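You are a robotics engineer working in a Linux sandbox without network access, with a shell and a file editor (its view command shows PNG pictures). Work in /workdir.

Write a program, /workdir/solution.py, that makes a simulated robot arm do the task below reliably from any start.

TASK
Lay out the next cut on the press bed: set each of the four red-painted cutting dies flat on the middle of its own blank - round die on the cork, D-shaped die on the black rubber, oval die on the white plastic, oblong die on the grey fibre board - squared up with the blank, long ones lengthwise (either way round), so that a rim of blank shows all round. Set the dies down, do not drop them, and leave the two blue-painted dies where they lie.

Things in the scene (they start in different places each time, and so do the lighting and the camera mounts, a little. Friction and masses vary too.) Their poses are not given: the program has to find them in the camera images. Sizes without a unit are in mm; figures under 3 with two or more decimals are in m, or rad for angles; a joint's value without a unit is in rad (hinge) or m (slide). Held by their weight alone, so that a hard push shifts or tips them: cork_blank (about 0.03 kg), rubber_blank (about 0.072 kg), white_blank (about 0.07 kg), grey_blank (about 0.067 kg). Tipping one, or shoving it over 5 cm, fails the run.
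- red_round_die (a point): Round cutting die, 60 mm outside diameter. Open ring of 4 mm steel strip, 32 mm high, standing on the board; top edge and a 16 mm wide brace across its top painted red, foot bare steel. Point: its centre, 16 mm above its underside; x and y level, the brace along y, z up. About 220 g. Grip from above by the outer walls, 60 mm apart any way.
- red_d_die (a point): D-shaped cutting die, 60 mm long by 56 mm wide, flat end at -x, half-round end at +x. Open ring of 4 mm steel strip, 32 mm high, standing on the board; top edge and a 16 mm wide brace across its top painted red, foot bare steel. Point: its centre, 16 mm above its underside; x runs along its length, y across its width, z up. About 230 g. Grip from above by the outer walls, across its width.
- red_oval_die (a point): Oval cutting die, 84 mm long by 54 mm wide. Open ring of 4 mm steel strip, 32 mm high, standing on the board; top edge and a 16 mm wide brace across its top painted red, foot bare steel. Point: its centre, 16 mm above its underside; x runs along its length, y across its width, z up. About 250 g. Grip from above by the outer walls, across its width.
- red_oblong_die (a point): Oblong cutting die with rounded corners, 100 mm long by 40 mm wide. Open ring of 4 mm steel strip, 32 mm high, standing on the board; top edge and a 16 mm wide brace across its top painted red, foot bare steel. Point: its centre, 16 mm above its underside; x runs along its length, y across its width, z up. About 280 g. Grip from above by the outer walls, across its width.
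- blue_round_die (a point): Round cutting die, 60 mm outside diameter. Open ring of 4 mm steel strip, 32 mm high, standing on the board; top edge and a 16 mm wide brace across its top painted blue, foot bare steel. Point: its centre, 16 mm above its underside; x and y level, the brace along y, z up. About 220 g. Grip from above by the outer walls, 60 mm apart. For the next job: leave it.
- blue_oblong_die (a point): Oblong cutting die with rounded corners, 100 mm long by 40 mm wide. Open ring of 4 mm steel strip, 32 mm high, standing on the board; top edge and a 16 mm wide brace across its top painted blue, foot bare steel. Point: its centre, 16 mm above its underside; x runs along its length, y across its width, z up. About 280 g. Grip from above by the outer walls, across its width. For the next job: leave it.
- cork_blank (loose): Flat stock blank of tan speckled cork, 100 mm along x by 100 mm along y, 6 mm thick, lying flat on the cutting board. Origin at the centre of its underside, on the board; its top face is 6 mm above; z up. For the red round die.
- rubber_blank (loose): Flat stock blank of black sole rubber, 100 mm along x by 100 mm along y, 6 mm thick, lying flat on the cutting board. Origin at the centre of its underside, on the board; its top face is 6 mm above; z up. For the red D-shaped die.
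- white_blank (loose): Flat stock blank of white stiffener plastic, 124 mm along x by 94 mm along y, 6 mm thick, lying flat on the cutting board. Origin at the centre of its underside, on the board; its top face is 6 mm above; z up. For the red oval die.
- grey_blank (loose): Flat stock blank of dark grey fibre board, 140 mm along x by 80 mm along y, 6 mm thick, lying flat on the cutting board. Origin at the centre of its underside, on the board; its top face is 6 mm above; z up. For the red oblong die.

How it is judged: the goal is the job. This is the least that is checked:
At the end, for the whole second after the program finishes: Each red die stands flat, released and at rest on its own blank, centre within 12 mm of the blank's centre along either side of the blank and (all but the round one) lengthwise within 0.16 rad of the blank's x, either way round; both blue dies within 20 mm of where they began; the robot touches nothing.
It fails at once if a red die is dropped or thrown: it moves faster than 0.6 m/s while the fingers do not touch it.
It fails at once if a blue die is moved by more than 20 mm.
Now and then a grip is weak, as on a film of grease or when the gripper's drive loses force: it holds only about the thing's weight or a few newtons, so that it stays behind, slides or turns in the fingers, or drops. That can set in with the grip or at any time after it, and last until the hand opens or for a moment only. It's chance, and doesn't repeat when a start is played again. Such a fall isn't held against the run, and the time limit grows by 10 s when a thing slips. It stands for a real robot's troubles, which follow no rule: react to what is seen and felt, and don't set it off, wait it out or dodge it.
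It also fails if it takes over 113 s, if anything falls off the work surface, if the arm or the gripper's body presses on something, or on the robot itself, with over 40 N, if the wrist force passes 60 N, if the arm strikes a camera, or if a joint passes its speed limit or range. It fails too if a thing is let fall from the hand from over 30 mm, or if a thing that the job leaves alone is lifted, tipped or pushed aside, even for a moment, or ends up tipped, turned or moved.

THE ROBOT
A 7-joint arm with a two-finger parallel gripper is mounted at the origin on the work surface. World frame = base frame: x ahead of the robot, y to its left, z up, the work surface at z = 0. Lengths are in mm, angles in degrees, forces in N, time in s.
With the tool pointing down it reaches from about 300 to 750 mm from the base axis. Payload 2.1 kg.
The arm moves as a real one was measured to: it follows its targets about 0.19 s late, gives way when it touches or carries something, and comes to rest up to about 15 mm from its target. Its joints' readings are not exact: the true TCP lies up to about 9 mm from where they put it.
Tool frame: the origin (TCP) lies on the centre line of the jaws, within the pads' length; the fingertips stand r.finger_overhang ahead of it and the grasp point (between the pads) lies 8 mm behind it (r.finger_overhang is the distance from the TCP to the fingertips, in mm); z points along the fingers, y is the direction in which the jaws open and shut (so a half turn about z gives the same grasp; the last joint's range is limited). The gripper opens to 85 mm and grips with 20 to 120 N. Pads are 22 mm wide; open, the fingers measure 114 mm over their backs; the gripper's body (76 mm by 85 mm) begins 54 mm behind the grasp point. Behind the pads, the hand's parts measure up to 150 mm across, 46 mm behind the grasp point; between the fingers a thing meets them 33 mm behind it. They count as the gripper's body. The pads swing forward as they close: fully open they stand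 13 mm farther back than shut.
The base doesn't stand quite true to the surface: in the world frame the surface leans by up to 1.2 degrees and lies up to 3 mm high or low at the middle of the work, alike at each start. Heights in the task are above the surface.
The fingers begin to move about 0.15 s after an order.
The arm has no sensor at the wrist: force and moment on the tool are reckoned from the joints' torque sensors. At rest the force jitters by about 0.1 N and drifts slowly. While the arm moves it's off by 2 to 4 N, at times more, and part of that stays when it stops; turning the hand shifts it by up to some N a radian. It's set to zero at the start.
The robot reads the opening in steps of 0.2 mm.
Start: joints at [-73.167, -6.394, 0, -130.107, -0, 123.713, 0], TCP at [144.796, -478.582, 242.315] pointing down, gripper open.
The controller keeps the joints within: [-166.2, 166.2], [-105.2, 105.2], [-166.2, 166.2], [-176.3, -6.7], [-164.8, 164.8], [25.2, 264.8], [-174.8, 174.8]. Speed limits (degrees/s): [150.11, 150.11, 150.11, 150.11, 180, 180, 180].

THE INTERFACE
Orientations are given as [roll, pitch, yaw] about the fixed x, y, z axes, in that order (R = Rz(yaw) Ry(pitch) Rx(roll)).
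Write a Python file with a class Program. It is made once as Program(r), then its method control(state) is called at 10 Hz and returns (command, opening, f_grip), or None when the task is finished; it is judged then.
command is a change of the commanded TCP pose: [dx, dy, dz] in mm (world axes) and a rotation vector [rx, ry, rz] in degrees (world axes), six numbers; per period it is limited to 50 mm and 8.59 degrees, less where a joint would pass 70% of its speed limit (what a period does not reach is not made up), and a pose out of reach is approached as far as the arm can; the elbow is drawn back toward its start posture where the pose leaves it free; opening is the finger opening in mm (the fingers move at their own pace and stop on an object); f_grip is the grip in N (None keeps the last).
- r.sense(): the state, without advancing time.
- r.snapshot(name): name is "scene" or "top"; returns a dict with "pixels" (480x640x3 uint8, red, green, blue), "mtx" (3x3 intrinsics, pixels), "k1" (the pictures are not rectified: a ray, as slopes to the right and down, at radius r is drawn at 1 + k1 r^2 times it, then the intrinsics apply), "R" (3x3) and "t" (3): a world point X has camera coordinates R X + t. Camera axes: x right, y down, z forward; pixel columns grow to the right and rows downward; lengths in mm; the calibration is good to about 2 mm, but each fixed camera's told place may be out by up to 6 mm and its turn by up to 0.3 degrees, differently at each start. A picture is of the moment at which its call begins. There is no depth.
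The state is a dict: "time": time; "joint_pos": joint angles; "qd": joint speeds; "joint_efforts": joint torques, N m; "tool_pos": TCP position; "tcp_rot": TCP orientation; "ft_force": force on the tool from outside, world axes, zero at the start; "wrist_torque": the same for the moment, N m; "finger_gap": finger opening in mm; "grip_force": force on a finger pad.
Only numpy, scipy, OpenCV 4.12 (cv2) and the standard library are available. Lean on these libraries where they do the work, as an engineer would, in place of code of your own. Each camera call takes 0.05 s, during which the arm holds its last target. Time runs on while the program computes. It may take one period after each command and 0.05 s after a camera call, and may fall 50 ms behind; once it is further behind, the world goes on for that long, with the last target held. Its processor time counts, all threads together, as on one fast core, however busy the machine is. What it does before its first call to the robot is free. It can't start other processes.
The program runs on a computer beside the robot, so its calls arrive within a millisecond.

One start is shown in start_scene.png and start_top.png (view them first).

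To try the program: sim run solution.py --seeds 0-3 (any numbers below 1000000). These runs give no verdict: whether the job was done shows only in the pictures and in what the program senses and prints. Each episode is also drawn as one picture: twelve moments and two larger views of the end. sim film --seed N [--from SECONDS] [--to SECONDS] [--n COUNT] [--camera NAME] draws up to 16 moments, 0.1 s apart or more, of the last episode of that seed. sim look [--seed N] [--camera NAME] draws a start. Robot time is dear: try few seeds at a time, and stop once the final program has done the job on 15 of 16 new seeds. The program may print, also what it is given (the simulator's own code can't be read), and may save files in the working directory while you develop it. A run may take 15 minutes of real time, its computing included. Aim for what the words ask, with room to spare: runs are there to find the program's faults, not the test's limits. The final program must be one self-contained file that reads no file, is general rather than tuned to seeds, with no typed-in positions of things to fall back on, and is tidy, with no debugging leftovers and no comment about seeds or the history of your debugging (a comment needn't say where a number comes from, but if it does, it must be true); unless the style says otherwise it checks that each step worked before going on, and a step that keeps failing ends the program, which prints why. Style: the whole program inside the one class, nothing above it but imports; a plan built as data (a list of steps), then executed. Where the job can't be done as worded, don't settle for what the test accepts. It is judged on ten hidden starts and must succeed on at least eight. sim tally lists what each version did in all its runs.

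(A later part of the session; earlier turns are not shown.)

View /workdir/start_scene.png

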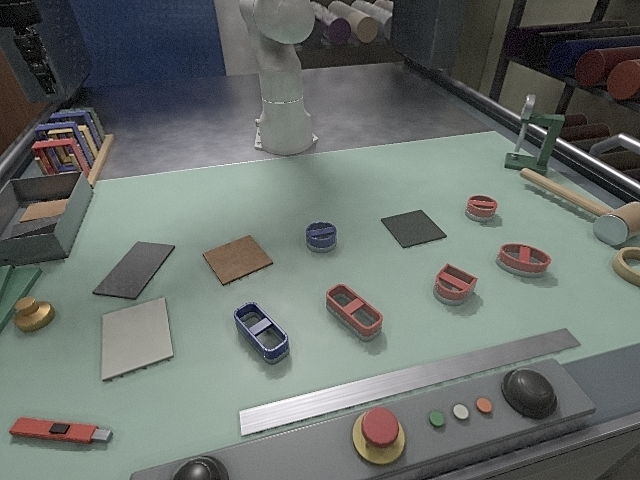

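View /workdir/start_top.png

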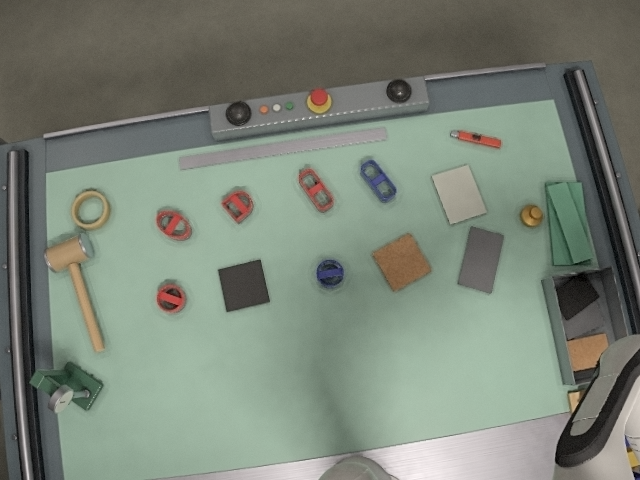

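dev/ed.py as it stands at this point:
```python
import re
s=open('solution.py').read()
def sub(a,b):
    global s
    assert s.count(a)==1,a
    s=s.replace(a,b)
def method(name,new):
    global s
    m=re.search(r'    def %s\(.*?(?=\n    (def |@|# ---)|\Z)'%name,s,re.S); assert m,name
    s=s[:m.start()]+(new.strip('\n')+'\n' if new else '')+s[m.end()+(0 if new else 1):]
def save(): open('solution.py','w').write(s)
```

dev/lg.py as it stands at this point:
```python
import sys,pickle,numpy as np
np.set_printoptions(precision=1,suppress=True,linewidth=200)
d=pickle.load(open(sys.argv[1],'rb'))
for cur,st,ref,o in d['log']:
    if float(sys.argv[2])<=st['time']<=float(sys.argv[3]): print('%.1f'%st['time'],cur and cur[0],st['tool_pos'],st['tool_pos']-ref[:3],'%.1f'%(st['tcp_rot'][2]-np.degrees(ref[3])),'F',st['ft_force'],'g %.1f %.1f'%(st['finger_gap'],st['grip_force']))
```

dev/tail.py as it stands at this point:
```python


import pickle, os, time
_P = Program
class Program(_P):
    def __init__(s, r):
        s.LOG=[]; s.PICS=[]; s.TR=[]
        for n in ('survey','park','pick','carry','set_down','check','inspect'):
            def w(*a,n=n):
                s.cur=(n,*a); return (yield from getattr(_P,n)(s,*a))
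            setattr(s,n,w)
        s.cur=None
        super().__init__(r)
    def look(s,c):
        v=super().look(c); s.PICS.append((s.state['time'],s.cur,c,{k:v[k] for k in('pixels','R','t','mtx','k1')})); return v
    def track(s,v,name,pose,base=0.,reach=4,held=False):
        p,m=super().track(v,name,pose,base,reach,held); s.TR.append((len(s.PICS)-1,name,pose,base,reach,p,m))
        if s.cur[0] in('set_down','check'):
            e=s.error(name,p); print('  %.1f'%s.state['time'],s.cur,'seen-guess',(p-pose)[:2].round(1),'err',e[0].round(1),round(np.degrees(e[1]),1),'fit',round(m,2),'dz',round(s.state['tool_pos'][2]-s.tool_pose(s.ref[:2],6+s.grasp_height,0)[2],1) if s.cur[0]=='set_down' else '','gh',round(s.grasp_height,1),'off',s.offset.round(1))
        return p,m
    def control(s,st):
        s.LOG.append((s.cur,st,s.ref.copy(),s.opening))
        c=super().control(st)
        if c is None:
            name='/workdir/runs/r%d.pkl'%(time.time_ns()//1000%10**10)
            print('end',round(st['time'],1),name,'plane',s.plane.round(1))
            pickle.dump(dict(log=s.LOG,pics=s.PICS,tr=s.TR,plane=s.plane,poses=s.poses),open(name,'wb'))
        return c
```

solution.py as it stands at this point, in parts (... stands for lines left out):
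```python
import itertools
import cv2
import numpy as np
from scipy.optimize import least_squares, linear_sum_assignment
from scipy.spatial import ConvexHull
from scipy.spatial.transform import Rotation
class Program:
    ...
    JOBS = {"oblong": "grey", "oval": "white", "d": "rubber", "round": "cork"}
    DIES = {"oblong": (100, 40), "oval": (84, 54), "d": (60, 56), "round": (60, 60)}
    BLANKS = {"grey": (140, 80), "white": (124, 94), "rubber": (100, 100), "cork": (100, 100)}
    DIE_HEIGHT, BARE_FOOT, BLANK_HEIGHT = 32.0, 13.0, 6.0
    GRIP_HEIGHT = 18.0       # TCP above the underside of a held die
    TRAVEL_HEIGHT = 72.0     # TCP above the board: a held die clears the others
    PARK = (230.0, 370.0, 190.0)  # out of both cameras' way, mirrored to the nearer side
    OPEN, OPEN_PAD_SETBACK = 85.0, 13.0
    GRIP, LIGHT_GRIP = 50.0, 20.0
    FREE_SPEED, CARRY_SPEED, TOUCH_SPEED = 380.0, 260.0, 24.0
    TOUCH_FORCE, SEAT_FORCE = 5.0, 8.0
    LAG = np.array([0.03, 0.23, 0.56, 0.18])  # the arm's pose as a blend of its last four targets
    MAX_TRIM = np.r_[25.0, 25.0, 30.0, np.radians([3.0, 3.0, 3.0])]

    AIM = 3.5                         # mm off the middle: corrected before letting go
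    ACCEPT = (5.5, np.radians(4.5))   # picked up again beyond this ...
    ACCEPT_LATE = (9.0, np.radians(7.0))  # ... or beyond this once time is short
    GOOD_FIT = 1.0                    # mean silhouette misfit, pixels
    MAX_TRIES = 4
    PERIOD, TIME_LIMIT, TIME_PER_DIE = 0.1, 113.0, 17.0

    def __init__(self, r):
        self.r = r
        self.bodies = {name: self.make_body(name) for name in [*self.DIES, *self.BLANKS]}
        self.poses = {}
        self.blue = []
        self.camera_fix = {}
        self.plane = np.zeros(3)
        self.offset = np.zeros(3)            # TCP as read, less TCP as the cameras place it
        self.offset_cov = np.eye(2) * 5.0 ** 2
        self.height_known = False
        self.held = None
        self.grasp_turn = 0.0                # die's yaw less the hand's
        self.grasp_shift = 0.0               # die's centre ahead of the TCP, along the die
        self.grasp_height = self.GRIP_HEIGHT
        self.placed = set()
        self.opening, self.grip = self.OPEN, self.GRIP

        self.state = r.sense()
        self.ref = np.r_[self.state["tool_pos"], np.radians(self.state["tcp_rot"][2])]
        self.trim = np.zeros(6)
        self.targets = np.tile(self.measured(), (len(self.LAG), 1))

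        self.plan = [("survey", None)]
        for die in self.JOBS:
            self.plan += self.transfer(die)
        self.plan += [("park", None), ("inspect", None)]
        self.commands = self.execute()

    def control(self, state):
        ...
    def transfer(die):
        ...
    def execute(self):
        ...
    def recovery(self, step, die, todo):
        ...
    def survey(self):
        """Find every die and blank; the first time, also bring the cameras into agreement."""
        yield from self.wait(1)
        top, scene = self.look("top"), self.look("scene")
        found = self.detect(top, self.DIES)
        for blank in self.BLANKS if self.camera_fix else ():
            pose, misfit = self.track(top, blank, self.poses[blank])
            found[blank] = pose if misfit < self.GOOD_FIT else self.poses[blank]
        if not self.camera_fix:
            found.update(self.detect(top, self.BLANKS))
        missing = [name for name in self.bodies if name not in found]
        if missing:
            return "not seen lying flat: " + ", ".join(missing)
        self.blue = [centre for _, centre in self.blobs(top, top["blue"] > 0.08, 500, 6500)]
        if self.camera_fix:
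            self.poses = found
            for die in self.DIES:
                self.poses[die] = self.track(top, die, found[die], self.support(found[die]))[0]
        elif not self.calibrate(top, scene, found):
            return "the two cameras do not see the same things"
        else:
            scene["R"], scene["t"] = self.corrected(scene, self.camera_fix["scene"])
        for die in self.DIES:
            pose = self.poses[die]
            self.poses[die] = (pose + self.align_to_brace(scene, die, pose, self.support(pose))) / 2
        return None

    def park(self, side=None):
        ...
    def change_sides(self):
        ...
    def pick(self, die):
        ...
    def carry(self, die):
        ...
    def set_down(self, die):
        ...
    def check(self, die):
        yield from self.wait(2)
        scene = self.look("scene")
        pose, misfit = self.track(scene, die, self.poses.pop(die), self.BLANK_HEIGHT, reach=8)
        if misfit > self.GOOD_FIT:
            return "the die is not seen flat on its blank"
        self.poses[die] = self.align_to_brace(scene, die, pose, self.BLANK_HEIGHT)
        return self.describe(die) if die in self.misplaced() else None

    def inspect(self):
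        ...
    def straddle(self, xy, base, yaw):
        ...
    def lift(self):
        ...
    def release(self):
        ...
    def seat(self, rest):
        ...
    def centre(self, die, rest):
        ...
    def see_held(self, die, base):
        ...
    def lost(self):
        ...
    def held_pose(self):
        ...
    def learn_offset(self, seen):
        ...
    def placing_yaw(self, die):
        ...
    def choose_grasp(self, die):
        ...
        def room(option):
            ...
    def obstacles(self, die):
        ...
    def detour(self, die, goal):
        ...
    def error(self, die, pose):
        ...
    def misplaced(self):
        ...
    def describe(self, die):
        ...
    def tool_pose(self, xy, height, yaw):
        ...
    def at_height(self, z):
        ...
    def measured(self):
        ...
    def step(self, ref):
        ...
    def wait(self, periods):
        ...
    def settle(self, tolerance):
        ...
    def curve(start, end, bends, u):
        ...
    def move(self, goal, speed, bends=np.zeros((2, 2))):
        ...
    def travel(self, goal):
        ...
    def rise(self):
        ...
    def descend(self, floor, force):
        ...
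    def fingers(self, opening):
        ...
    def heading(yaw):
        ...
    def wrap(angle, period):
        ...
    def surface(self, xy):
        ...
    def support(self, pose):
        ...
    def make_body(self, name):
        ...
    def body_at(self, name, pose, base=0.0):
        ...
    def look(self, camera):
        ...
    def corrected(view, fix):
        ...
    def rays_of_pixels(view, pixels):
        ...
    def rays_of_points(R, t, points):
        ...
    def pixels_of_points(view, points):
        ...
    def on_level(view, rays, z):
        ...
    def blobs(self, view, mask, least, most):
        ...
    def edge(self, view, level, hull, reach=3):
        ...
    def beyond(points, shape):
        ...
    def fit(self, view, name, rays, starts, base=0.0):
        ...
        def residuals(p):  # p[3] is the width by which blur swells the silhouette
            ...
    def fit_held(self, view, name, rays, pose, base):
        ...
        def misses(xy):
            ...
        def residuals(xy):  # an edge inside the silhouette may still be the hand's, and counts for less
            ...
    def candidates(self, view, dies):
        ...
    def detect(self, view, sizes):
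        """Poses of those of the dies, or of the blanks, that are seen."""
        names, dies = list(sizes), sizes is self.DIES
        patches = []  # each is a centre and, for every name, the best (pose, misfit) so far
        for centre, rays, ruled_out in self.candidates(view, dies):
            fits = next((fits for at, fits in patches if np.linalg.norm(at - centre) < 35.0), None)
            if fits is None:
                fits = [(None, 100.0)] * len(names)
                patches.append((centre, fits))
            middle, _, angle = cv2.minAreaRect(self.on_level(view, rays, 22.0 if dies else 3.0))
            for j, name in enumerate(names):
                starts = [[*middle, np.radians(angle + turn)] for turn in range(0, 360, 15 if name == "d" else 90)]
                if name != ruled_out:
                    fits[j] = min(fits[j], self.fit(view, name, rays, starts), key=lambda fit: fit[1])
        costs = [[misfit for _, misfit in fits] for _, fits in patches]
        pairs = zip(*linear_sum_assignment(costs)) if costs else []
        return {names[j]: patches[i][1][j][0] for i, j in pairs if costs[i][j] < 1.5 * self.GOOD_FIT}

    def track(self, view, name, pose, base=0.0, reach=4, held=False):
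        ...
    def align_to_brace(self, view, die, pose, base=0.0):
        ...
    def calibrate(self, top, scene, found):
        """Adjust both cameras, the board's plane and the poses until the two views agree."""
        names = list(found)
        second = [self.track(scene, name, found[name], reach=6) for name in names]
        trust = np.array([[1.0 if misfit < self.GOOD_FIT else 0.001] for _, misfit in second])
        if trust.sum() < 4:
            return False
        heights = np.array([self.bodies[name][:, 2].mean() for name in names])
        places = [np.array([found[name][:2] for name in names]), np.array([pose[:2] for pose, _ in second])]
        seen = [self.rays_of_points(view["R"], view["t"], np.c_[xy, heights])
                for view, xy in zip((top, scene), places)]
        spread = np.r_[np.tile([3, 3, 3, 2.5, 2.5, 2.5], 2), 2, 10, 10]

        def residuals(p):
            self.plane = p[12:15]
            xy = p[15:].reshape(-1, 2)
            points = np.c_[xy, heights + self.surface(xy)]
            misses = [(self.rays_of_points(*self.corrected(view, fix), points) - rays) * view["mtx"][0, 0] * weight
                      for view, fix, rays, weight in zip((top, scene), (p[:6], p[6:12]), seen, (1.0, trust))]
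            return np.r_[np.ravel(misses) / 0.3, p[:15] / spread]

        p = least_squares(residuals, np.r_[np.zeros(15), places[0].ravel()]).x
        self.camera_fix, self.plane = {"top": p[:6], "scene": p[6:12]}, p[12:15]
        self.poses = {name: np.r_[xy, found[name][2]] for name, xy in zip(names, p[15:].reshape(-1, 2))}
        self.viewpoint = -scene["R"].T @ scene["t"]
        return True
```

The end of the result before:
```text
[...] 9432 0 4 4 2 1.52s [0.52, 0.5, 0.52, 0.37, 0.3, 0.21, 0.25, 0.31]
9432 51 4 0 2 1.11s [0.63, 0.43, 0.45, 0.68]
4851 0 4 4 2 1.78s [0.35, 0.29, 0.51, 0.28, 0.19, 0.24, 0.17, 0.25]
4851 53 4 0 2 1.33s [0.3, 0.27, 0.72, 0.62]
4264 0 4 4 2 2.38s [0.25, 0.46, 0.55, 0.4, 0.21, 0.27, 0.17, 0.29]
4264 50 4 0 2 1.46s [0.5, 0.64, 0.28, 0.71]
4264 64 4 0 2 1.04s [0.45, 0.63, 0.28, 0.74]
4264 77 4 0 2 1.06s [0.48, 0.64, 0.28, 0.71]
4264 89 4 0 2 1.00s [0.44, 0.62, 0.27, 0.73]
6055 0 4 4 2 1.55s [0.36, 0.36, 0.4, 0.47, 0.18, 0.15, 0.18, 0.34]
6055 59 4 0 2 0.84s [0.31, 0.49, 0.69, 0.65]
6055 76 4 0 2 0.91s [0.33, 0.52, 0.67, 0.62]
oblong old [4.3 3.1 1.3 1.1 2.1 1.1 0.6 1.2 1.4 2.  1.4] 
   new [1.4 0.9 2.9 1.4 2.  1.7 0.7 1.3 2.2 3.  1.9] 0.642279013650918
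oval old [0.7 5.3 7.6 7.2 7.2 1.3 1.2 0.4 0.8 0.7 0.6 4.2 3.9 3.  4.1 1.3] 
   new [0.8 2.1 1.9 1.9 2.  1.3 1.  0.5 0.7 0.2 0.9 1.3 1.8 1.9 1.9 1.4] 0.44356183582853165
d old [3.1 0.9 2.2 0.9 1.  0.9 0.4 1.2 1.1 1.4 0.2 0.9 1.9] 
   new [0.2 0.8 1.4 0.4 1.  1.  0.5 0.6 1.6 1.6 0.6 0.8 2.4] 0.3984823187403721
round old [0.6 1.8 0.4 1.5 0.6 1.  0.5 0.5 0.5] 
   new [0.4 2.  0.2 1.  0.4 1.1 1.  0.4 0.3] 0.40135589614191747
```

```bash
cd /workdir; cat > dev/e5.py <<'E'
from ed import *
sub("GOOD_FIT = 1.0                    # mean silhouette misfit, pixels","GOOD_FIT = 1.3                    # silhouette misfit, pixels")
sub("1.5 * self.GOOD_FIT","self.GOOD_FIT")
sub("places[0].ravel()]).x","places[0].ravel()], loss=\"soft_l1\", f_scale=2.0).x")
sub('top["blue"] > 0.08','top["blue"] > 0.1')
sub("        self.camera_fix = {}\n","        self.camera_fix = {}\n        self.viewpoint = None                # where the scene camera stands\n")
save()
E
python3 dev/e5.py; sed -i "s/if s.cur\[0\] in('set_down','check'):/if s.cur[0] in('check',) or (held and m>.8):/" dev/tail.py; cat solution.py dev/tail.py > dev/dbg.py; sim run dev/dbg.py --seeds 6,8,10-15 || sim run dev/dbg.py --seeds 10-15
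```

```text
seed 6: ran (58.78 s, 0.68 s of it while the program computed)
  peaks (forces smoothed over 0.04 s; joint_speed as a share of its limit): {'wrist_N': 10.75, 'joint_speed': 0.42}
  printed:
      16.9 ('check', 'oblong') seen-guess [-1.6  0.4] err [4.3 1. ] 0.1 fit 0.67 dz  gh 19.0 off [-1.8 -6.6 -2.1]
      29.4 ('check', 'oval') seen-guess [-0.4 -0.7] err [ 2.4 -0.5] 0.3 fit 0.64 dz  gh 17.8 off [-3.6 -5.6 -2.1]
      43.9 ('check', 'd') seen-guess [0.7 1.6] err [ 0.1 -2.8] 1.0 fit 0.5 dz  gh 18.5 off [-4.  -5.9 -2.1]
      55.2 ('check', 'round') seen-guess [-0.1 -1. ] err [ 1.8 -0.8] 0.0 fit 0.44 dz  gh 17.3 off [-4.1 -5.7 -2.1]
    oblong die: 5.0 mm and 0.5 degrees off
    oval die: 3.5 mm and 0.6 degrees off
    d die: 2.9 mm and 0.2 degrees off
    round die: 3.6 mm and 0.0 degrees off
    All four dies are on their blanks.
    end 57.1 /workdir/runs/r8124052532.pkl plane [-0.2 -0.9 -7.4]
seed 8: ran (67.83 s, 1.93 s of it while the program computed)
  peaks (forces smoothed over 0.04 s; joint_speed as a share of its limit): {'wrist_N': 13.01, 'joint_speed': 0.46}
  printed:
    11.4 s: pick oblong failed: the grip was weak
      26.9 ('check', 'oblong') seen-guess [-0.3 -1. ] err [2.8 2.7] 0.1 fit 0.74 dz  gh 17.5 off [-1.7 -3.7 -1.8]
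      37.3 ('check', 'oval') seen-guess [-0.4 -1.6] err [-1.1  1.7] 0.2 fit 0.46 dz  gh 18.2 off [-0.9 -4.2 -1.8]
      47.5 ('check', 'd') seen-guess [1.  2.5] err [-1.5 -1. ] 1.3 fit 0.33 dz  gh 17.4 off [-1.6 -5.  -1.8]
      63.6 ('check', 'round') seen-guess [0.1 0.3] err [ 2.6 -0.8] 0.0 fit 0.64 dz  gh 18.1 off [-0.3 -5.9 -1.8]
    oblong die: 4.5 mm and 0.1 degrees off
    oval die: 1.6 mm and 0.5 degrees off
    d die: 0.5 mm and 0.9 degrees off
    round die: 2.0 mm and 0.0 degrees off
    All four dies are on their blanks.
    end 65.8 /workdir/runs/r8215485008.pkl plane [-0.7 -3.6 -7.9]
seed 10: ran (80.43 s, 1.38 s of it while the program computed)
  peaks (forces smoothed over 0.04 s; joint_speed as a share of its limit): {'wrist_N': 12.77, 'joint_speed': 0.38}
  printed:
    9.2 s: pick oblong failed: the die slipped out of the fingers
      29.0 ('check', 'oblong') seen-guess [-0.   1.3] err [ 2.4 -5.1] 0.9 fit 0.72 dz  gh 17.1 off [-1.  -7.8 -1.5]
    29.0 s: check oblong failed: oblong die: 5.6 mm and 0.9 degrees off
      37.4 ('check', 'oblong') seen-guess [-0.3  2.2] err [-0.9 -0.3] -0.3 fit 0.59 dz  gh 18.2 off [-1.  -8.  -1.5]
      49.0 ('check', 'oval') seen-guess [-0.4 -1.7] err [0. 1.] -0.7 fit 0.26 dz  gh 18.7 off [-4.7 -7.3 -1.5]
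      64.6 ('check', 'd') seen-guess [0.4 1.5] err [ 1.1 -2.3] 2.7 fit 0.45 dz  gh 18.6 off [-5.3 -7.5 -1.5]
      76.5 ('check', 'round') seen-guess [-1.1 -1.9] err [ 2.2 -0.9] 0.0 fit 0.45 dz  gh 18.1 off [-3.9 -7.2 -1.5]
    oblong die: 1.8 mm and 0.1 degrees off
    oval die: 2.1 mm and 2.5 degrees off
    d die: 2.5 mm and 0.6 degrees off
    round die: 2.6 mm and 0.0 degrees off
    All four dies are on their blanks.
    end 78.8 /workdir/runs/r8265869204.pkl plane [ 0.2 -0.7 -3.6]
seed 11: ran (64.43 s, 1.32 s of it while the program computed)
  peaks (forces smoothed over 0.04 s; joint_speed as a share of its limit): {'wrist_N': 10.73, 'joint_speed': 0.41}
  printed:
      17.7 ('check', 'oblong') seen-guess [-0.3  1.6] err [ 0.7 -1. ] -1.0 fit 0.28 dz  gh 19.5 off [-1.  -2.8 -2.3]
      33.0 ('check', 'oval') seen-guess [ 1.8 -0.9] err [-0.9  1.1] -1.0 fit 0.33 dz  gh 18.3 off [ 0.1 -3.5 -2.3]
      45.8 ('check', 'd') seen-guess [1.  1.3] err [ 1.5 -1.9] 0.9 fit 0.38 dz  gh 18.1 off [-0.7 -4.  -2.3]
      60.4 ('check', 'round') seen-guess [-0.8 -2.7] err [1.1 1.3] 0.0 fit 0.43 dz  gh 18.6 off [ 3.9 -2.7 -2.3]
    oblong die: 2.3 mm and 0.5 degrees off
    oval die: 0.8 mm and 0.4 degrees off
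    d die: 3.6 mm and 1.2 degrees off
    round die: 1.2 mm and 0.0 degrees off
    All four dies are on their blanks.
    end 62.5 /workdir/runs/r8161287312.pkl plane [-0.7 -6.2 -5.7]
seed 12: ran (57.66 s, 1.56 s of it while the program computed)
  peaks (forces smoothed over 0.04 s; joint_speed as a share of its limit): {'wrist_N': 10.24, 'joint_speed': 0.42}
  printed:
      18.2 ('check', 'oblong') seen-guess [-0.7  1.4] err [ 2.5 -0.1] 0.3 fit 0.78 dz  gh 19.8 off [-1.3 -8.2 -1.3]
      29.9 ('check', 'oval') seen-guess [-0.1  0.1] err [-1.1 -0.6] 0.8 fit 0.4 dz  gh 17.7 off [-1.1 -8.4 -1.3]
      42.9 ('check', 'd') seen-guess [ 0.8 -3.7] err [-0.4  1.5] 1.0 fit 0.31 dz  gh 16.9 off [-0.8 -7.3 -1.3]
      53.5 ('check', 'round') seen-guess [-1.8  0.3] err [-0.  -0.5] 0.0 fit 0.66 dz  gh 18.0 off [ 0.  -7.1 -1.3]
    oblong die: 3.0 mm and 1.0 degrees off
    oval die: 0.9 mm and 0.7 degrees off
    d die: 0.8 mm and 0.4 degrees off
    round die: 1.7 mm and 0.0 degrees off
    All four dies are on their blanks.
    end 55.8 /workdir/runs/r8327246380.pkl plane [-1.   2.2 -8.5]
seed 13: ran (55.15 s, 0.95 s of it while the program computed)
  peaks (forces smoothed over 0.04 s; joint_speed as a share of its limit): {'wrist_N': 11.08, 'joint_speed': 0.4}
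  printed:
      16.5 ('check', 'oblong') seen-guess [0.8 2.6] err [-0.7 -3.5] 2.0 fit 0.73 dz  gh 19.4 off [ 0.2 -5.4 -2. ]
      29.5 ('check', 'oval') seen-guess [0.9 0.5] err [-2.5  1.3] 2.0 fit 0.44 dz  gh 17.9 off [ 1.2 -6.7 -2. ]
      40.1 ('check', 'd') seen-guess [-0.2  0.8] err [-1.4  0.9] -1.6 fit 0.7 dz  gh 18.0 off [-0.4 -7.7 -2. ]
      51.2 ('check', 'round') seen-guess [-0.6 -1.4] err [-2.4  1.1] 0.0 fit 0.32 dz  gh 17.5 off [ 5.2 -7.1 -2. ]
    oblong die: 3.8 mm and 1.1 degrees off
    oval die: 2.0 mm and 0.6 degrees off
    d die: 1.5 mm and 0.6 degrees off
    round die: 1.5 mm and 0.0 degrees off
    All four dies are on their blanks.
    end 53.3 /workdir/runs/r8359934468.pkl plane [ 0.3 -0.6 -6.9]
seed 14: ran (57.37 s, 0.67 s of it while the program computed)
  peaks (forces smoothed over 0.04 s; joint_speed as a share of its limit): {'wrist_N': 9.8, 'joint_speed': 0.4}
  printed:
      20.4 ('check', 'oblong') seen-guess [-0.5 -0.9] err [0.4 2.1] 1.2 fit 0.23 dz  gh 19.7 off [-0.7 -8.5 -0.3]
      31.4 ('check', 'oval') seen-guess [ 0.3 -0.8] err [-1.1  1.4] -0.0 fit 0.15 dz  gh 18.7 off [-0.3 -8.6 -0.3]
      43.3 ('check', 'd') seen-guess [0.2 0.4] err [-2.4  3.4] 0.1 fit 0.3 dz  gh 18.4 off [-0.1 -9.4 -0.3]
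      53.6 ('check', 'round') seen-guess [-0.5 -2.1] err [-0.5  0.8] 0.0 fit 0.35 dz  gh 18.5 off [ 2.1 -9.  -0.3]
    oblong die: 2.2 mm and 0.6 degrees off
    oval die: 1.6 mm and 1.7 degrees off
    d die: 1.5 mm and 1.1 degrees off
    round die: 1.4 mm and 0.0 degrees off
    All four dies are on their blanks.
    end 55.7 /workdir/runs/r8433218140.pkl plane [-0.4 -2.5 -3.9]
seed 15: ran (55.05 s, 0.85 s of it while the program computed)
  peaks (forces smoothed over 0.04 s; joint_speed as a share of its limit): {'wrist_N': 11.16, 'joint_speed': 0.46}
  printed:
      16.4 ('check', 'oblong') seen-guess [ 2.4 -2.1] err [-3.8  3.4] 1.5 fit 0.3 dz  gh 19.1 off [-0.7 -2.6 -1.6]
      28.4 ('check', 'oval') seen-guess [-0.1  1.7] err [ 0.7 -1.1] 1.4 fit 0.69 dz  gh 17.8 off [ 4.  -5.  -1.6]
      39.1 ('check', 'd') seen-guess [ 0.5 -1.5] err [-2.7  2.4] 0.4 fit 0.38 dz  gh 18.3 off [ 3.8 -5.6 -1.6]
      51.5 ('check', 'round') seen-guess [-0.9 -0.6] err [ 2.5 -1.9] 0.0 fit 0.57 dz  gh 17.7 off [ 3.8 -5.6 -1.6]
    oblong die: 2.7 mm and 0.7 degrees off
    oval die: 2.0 mm and 0.1 degrees off
    d die: 2.6 mm and 0.4 degrees off
    round die: 4.3 mm and 0.0 degrees off
    All four dies are on their blanks.
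    end 53.2 /workdir/runs/r8483964606.pkl plane [-0.6 -1.6 -5.9]
seed 6 drawn, picture: /workdir/pics/film_28_6.png
seed 8 drawn, picture: /workdir/pics/film_28_8.png
seed 10 drawn, picture: /workdir/pics/film_28_10.png
seed 11 drawn, picture: /workdir/pics/film_28_11.png
seed 12 drawn, picture: /workdir/pics/film_28_12.png
seed 13 drawn, picture: /workdir/pics/film_28_13.png
seed 14 drawn, picture: /workdir/pics/film_28_14.png
seed 15 drawn, picture: /workdir/pics/film_28_15.png
8 run
```

```bash
cd /workdir; python3 dev/lg.py runs/r8215485008.pkl 8 12.5; echo; python3 dev/lg.py runs/r8265869204.pkl 7.5 10.5; sim film --seed 10 --from 8.3 --to 10.2 --n 12 --camera scene; sim tally
```

View /workdir/pics/film_28_6.png

```text
8.0 pick [630.6 337.1   7.4] [ 8.   4.7 -5.2] 0.1 F [ 2.7 -0.4 -0.4] g 85.1 0.0
8.1 pick [629.8 336.7  10.2] [ 7.2  4.3 -2.4] 0.1 F [ 2.4 -0.6 -0.6] g 85.1 0.0
8.2 pick [628.8 336.1  12.1] [ 6.2  3.7 -0.5] 0.1 F [ 3.2 -0.2 -1.2] g 85.1 0.0
8.3 pick [627.4 335.3  12.8] [4.7 2.9 0.2] 0.1 F [ 3.2  0.3 -0.9] g 85.1 0.0
8.4 pick [625.8 334.4  12.7] [3.2 1.9 0.1] 0.0 F [ 3.3  0.6 -0.5] g 85.1 0.0
8.5 pick [624.3 333.4  12.2] [ 1.7  1.  -0.4] 0.0 F [2.5 0.8 0.4] g 85.1 0.0
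8.6 pick [623.2 332.7  11.8] [ 0.6  0.2 -0.8] 0.0 F [ 3.2 -0.1  0.4] g 85.1 0.0
8.7 pick [622.5 332.2  11.8] [-0.1 -0.2 -0.8] -0.0 F [3.5 0.6 0.3] g 85.1 0.0
8.8 pick [622.3 332.1  12.1] [-0.3 -0.4 -0.5] -0.0 F [3.3 0.9 0.3] g 79.5 0.0
8.9 pick [622.2 332.1  12.6] [-0.4 -0.4 -0. ] -0.0 F [ 3.3  1.4 -0.1] g 65.8 0.0
9.0 pick [622.2 332.1  12.9] [-0.4 -0.3  0.3] -0.0 F [ 3.8  0.9 -0.3] g 51.1 0.0
9.1 pick [622.2 332.1  13.8] [-0.4 -0.4  1.2] -0.0 F [ 4.3  0.5 -2. ] g 39.1 52.8
9.2 pick [621.5 331.8  13.8] [-1.1 -0.7  1.1] -0.0 F [ 3.5  0.1 -2.9] g 39.1 52.8
9.3 pick [621.1 331.5  13.5] [-1.6 -0.9 -2.1] -0.0 F [ 2.7  0.5 -0.5] g 39.1 53.1
9.4 pick [621.1 331.5  13.6] [ -1.5  -0.9 -11.1] -0.0 F [ 2.8  0.9 -2.1] g 39.1 52.9
9.5 pick [621.3 331.7  14.3] [ -1.3  -0.8 -25.3] 0.0 F [ 1.9  1.1 -4.5] g 39.3 36.3
9.6 pick [621.8 331.8  19. ] [ -0.8  -0.7 -35.6] 0.0 F [ 2.5  0.5 -5.2] g 39.3 34.0
9.7 pick [622.7 332.   30.7] [  0.   -0.4 -32.9] 0.0 F [ 2.4  0.5 -4.1] g 39.3 23.3
9.8 pick [624.1 332.8  48.4] [  1.5   0.3 -12.6] -0.0 F [ 3.1  1.3 -0.4] g 29.6 0.0
9.9 pick [625.4 333.7  65.7] [2.8 1.2 7.1] -0.0 F [3.1 1.  0.6] g 13.5 0.0
10.0 pick [625.5 334.1  74.8] [ 2.9  1.6 18.6] -0.0 F [1.9 0.2 0.6] g 0.2 0.0
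10.1 pick [623.6 333.3  74. ] [ 1.   0.9 20.2] -0.0 F [2.2 0.5 0.2] g 0.0 0.0
10.2 pick [618.8 330.6  67.9] [-3.8 -1.8 16.5] 0.0 F [ 2.7 -0.   0.1] g 0.0 0.0
10.3 pick [614.8 328.2  60.7] [-7.8 -4.2 11.7] -0.0 F [ 3.5  0.3 -0.2] g 0.0 0.0
10.4 pick [613.3 327.2  54.3] [-9.3 -5.2  7.7] -0.0 F [2.7 0.7 0.6] g 0.0 0.0
10.5 pick [614.  327.5  49.3] [-8.7 -5.   5.1] -0.0 F [ 2.8 -0.3  0.2] g 0.0 0.0
10.6 pick [615.3 328.2  45.7] [-7.3 -4.2  3.9] -0.0 F [3.1 0.5 1.3] g 0.0 0.0
10.7 pick [616.6 328.9  43.1] [-6.1 -3.5  3.7] -0.0 F [ 2.7 -0.3  0.3] g 0.0 0.0
10.8 pick [617.7 329.7  41.3] [-4.9 -2.8  4.2] -0.0 F [ 3.3 -0.3  0.1] g 0.0 0.0
10.9 pick [618.9 330.4  39.7] [-3.7 -2.   5.1] -0.0 F [ 3.  -0.7 -0. ] g 0.0 0.0
11.0 pick [620.1 331.1  37.9] [-2.5 -1.3  5.7] -0.0 F [2.8 0.8 1.1] g 0.0 0.0
11.1 pick [621.1 331.7  35.6] [-1.5 -0.8  5.8] -0.0 F [2.4 0.5 0.2] g 0.0 0.3
11.2 pick [622.3 332.4  35.7] [-0.3 -0.   8.2] -0.0 F [2.6 1.4 0.1] g 0.0 0.0
11.3 pick [623.  332.8  35.4] [ 0.4  0.4 10.3] -0.0 F [-1.  -0.6  9.6] g 0.0 5.8
11.4 pick [623.4 333.1  35.4] [0.8 0.6 0. ] -0.0 F [0.7 0.1 5.6] g 0.0 3.4
11.5 park [623.5 333.2  35.5] [ 0.9  0.7 -2.3] -0.0 F [1.7 0.2 1.7] g 0.0 1.3
11.6 park [623.6 333.2  35.6] [ 1.   0.7 -9.8] -0.0 F [1.7 0.  1.4] g 0.0 1.2
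11.7 park [623.8 333.3  35.8] [  1.2   0.8 -20.9] 0.0 F [ 2.6  0.4 -1.1] g 0.0 0.0
11.8 park [625.6 334.   37.6] [  3.    1.6 -26.6] 0.0 F [ 1.9 -0.3 -0.9] g 0.0 0.0
11.9 park [629.1 335.7  42.3] [  6.5   3.3 -24.3] 0.0 F [ 2.5 -0.3 -0.7] g 0.0 0.0
12.0 park [631.  336.6  48.9] [ 11.1   3.9 -18.5] -0.4 F [ 2.4 -0.1 -1. ] g 0.0 0.0
12.1 park [630.5 336.8  56.3] [ 19.1   3.2 -13.8] -1.5 F [ 1.9  0.  -0.4] g 6.0 0.0
12.2 park [627.9 337.4  63.5] [ 30.5   2.5 -11.1] -2.9 F [ 5.2  0.9 -0.8] g 20.7 0.0
12.3 park [620.3 338.4  69.4] [ 42.6   1.6 -11.3] -4.5 F [ 4.3  0.1 -0.3] g 35.8 0.0
12.4 park [605.1 339.7  74.3] [ 52.6   0.5 -14.3] -6.2 F [ 4.   1.1 -0.2] g 50.7 0.0

7.6 pick [ 482.3 -184.    18.1] [ 5.3 -1.9  0.7] 0.1 F [-1.3 -1.1 -0.5] g 85.1 0.0
7.7 pick [ 480.5 -183.3   18.2] [ 3.5 -1.2  0.8] 0.0 F [-0.2 -1.  -0.4] g 85.1 0.0
7.8 pick [ 478.7 -182.7   17.6] [ 1.7 -0.6  0.2] 0.0 F [ 0.5 -0.9 -0.4] g 85.1 0.0
7.9 pick [ 477.2 -182.3   16.9] [ 0.2 -0.1 -0.4] 0.0 F [-0.7 -1.4 -0.2] g 85.1 0.0
8.0 pick [ 476.5 -182.1   16.6] [-0.5  0.  -0.8] 0.0 F [-0.5 -0.9  0.1] g 85.1 0.0
8.1 pick [ 476.4 -182.1   16.6] [-0.6  0.  -0.7] -0.0 F [-0.5 -0.9  0.2] g 79.5 0.0
8.2 pick [ 476.6 -182.1   16.9] [-0.4 -0.  -0.4] -0.0 F [-0.3 -0.5  0.5] g 65.8 0.0
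8.3 pick [ 476.8 -182.2   17.2] [-0.2 -0.  -0.1] -0.0 F [-5.4 -4.2  9.1] g 51.1 4.3
8.4 pick [ 476.7 -182.8   18.4] [-0.3 -0.7  1.1] -0.0 F [ 0.4 -0.8 -1.7] g 39.1 52.9
8.5 pick [ 475.9 -182.2   18.5] [-1.1 -0.1  1.1] -0.0 F [-0.1 -0.2 -2.5] g 39.1 52.9
8.6 pick [ 475.1 -181.7   18. ] [-2.   0.4 -2.3] 0.0 F [-1.2 -0.9  0.3] g 39.1 53.2
8.7 pick [ 475.1 -181.7   18.1] [ -1.9   0.4 -11.2] -0.0 F [-1.3 -0.9 -1.1] g 39.1 53.1
8.8 pick [ 474.8 -181.5   19. ] [ -2.2   0.6 -25.4] -0.0 F [-1.5 -1.1 -4.1] g 39.1 45.9
8.9 pick [ 474.4 -181.2   23.6] [ -2.6   0.9 -35.7] -0.0 F [-0.9 -0.8 -4.6] g 39.3 40.7
9.0 pick [ 474.8 -181.6   34.7] [ -2.2   0.5 -33.6] -0.0 F [-0.2 -1.1 -3.9] g 39.3 37.2
9.1 pick [ 476.4 -182.5   50.7] [ -0.6  -0.4 -20.6] -0.0 F [-0.5 -1.2 -3.1] g 39.3 26.4
9.2 pick [ 478.7 -183.5   67.4] [ 1.7 -1.3 -3.9] -0.0 F [-0.5 -1.  -0.8] g 29.2 0.0
9.3 park [ 480.5 -183.9   80.3] [6.  0.1 7.8] -0.2 F [-0.5 -0.  -0.9] g 13.2 0.0
9.4 park [ 480.3 -184.1   86.1] [13.1  5.5 10. ] -0.7 F [ 0.7 -0.7 -0.8] g 11.0 0.0
9.5 park [ 476.1 -185.5   85.3] [21.3 13.5  3.3] -1.3 F [ 1.2 -0.3 -0.5] g 25.9 0.0
9.6 park [ 467.1 -189.9   81.8] [29.6 22.2 -8.6] -2.0 F [ 0.7  0.4 -0.5] g 40.8 0.0
9.7 park [ 454.4 -199.5   80.3] [ 39.1  29.6 -20.7] -2.8 F [ 0.8  0.7 -0.7] g 55.7 0.0
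9.8 park [ 437.8 -215.7   84.2] [ 47.2  32.2 -28.7] -3.5 F [ 0.4  0.1 -1.9] g 70.2 0.0
9.9 park [ 416.  -237.    94.2] [ 50.2  29.7 -30.5] -4.0 F [-0.5  0.4 -1. ] g 83.4 0.0
10.0 park [ 390.5 -259.6  109.4] [ 49.3  25.8 -27.2] -4.4 F [-0.7 -1.5 -0.7] g 85.1 0.0
10.1 park [ 363.3 -279.7  126.6] [ 46.8  24.5 -21.8] -4.7 F [-0.9 -1.9 -1. ] g 85.1 0.0
10.2 park [ 336.6 -295.9  143.2] [ 44.8  27.1 -17.1] -4.9 F [-0.8 -0.6  0.2] g 85.1 0.0
10.3 park [ 310.7 -309.9  157.5] [ 41.2  30.  -13.5] -4.6 F [-0.8 -0.2  0.4] g 85.1 0.0
10.4 park [ 286.2 -323.4  168.9] [ 34.   29.7 -10.4] -3.8 F [-0.9 -0.4  0.5] g 85.1 0.0
10.5 park [ 264.9 -336.1  177.6] [25.  26.4 -7.6] -2.9 F [-0.6 -1.2 -0.1] g 85.1 0.0
picture: /workdir/pics/part_0_10.png
version 1, dev/probe.py: 8 runs, on seeds 0-7; peak wrist force 0 N, highest fall 0 mm, largest shift of a thing to be left alone 0 mm
version 2, dev/probe2.py: 1 runs, on seeds 0; peak wrist force 14 N, highest fall 0 mm, largest shift of a thing to be left alone 0 mm
version 3, dev/dbg.py: 2 runs, on seeds 0-1; peak wrist force 11 N, highest fall 0 mm, largest shift of a thing to be left alone 0 mm
version 4, dev/dbg.py: 3 runs, on seeds 1-3; peak wrist force 13 N, highest fall 0 mm, largest shift of a thing to be left alone 0 mm
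version 5, dev/dbg.py: 6 runs, on seeds 4-9; peak wrist force 14 N, highest fall 0 mm, largest shift of a thing to be left alone 0 mm
version 6, dev/dbg.py: 8 runs, on seeds 6,8,10-15; peak wrist force 13 N, highest fall 4 mm, largest shift of a thing to be left alone 0 mm
The program as it stands hasn't run.
```

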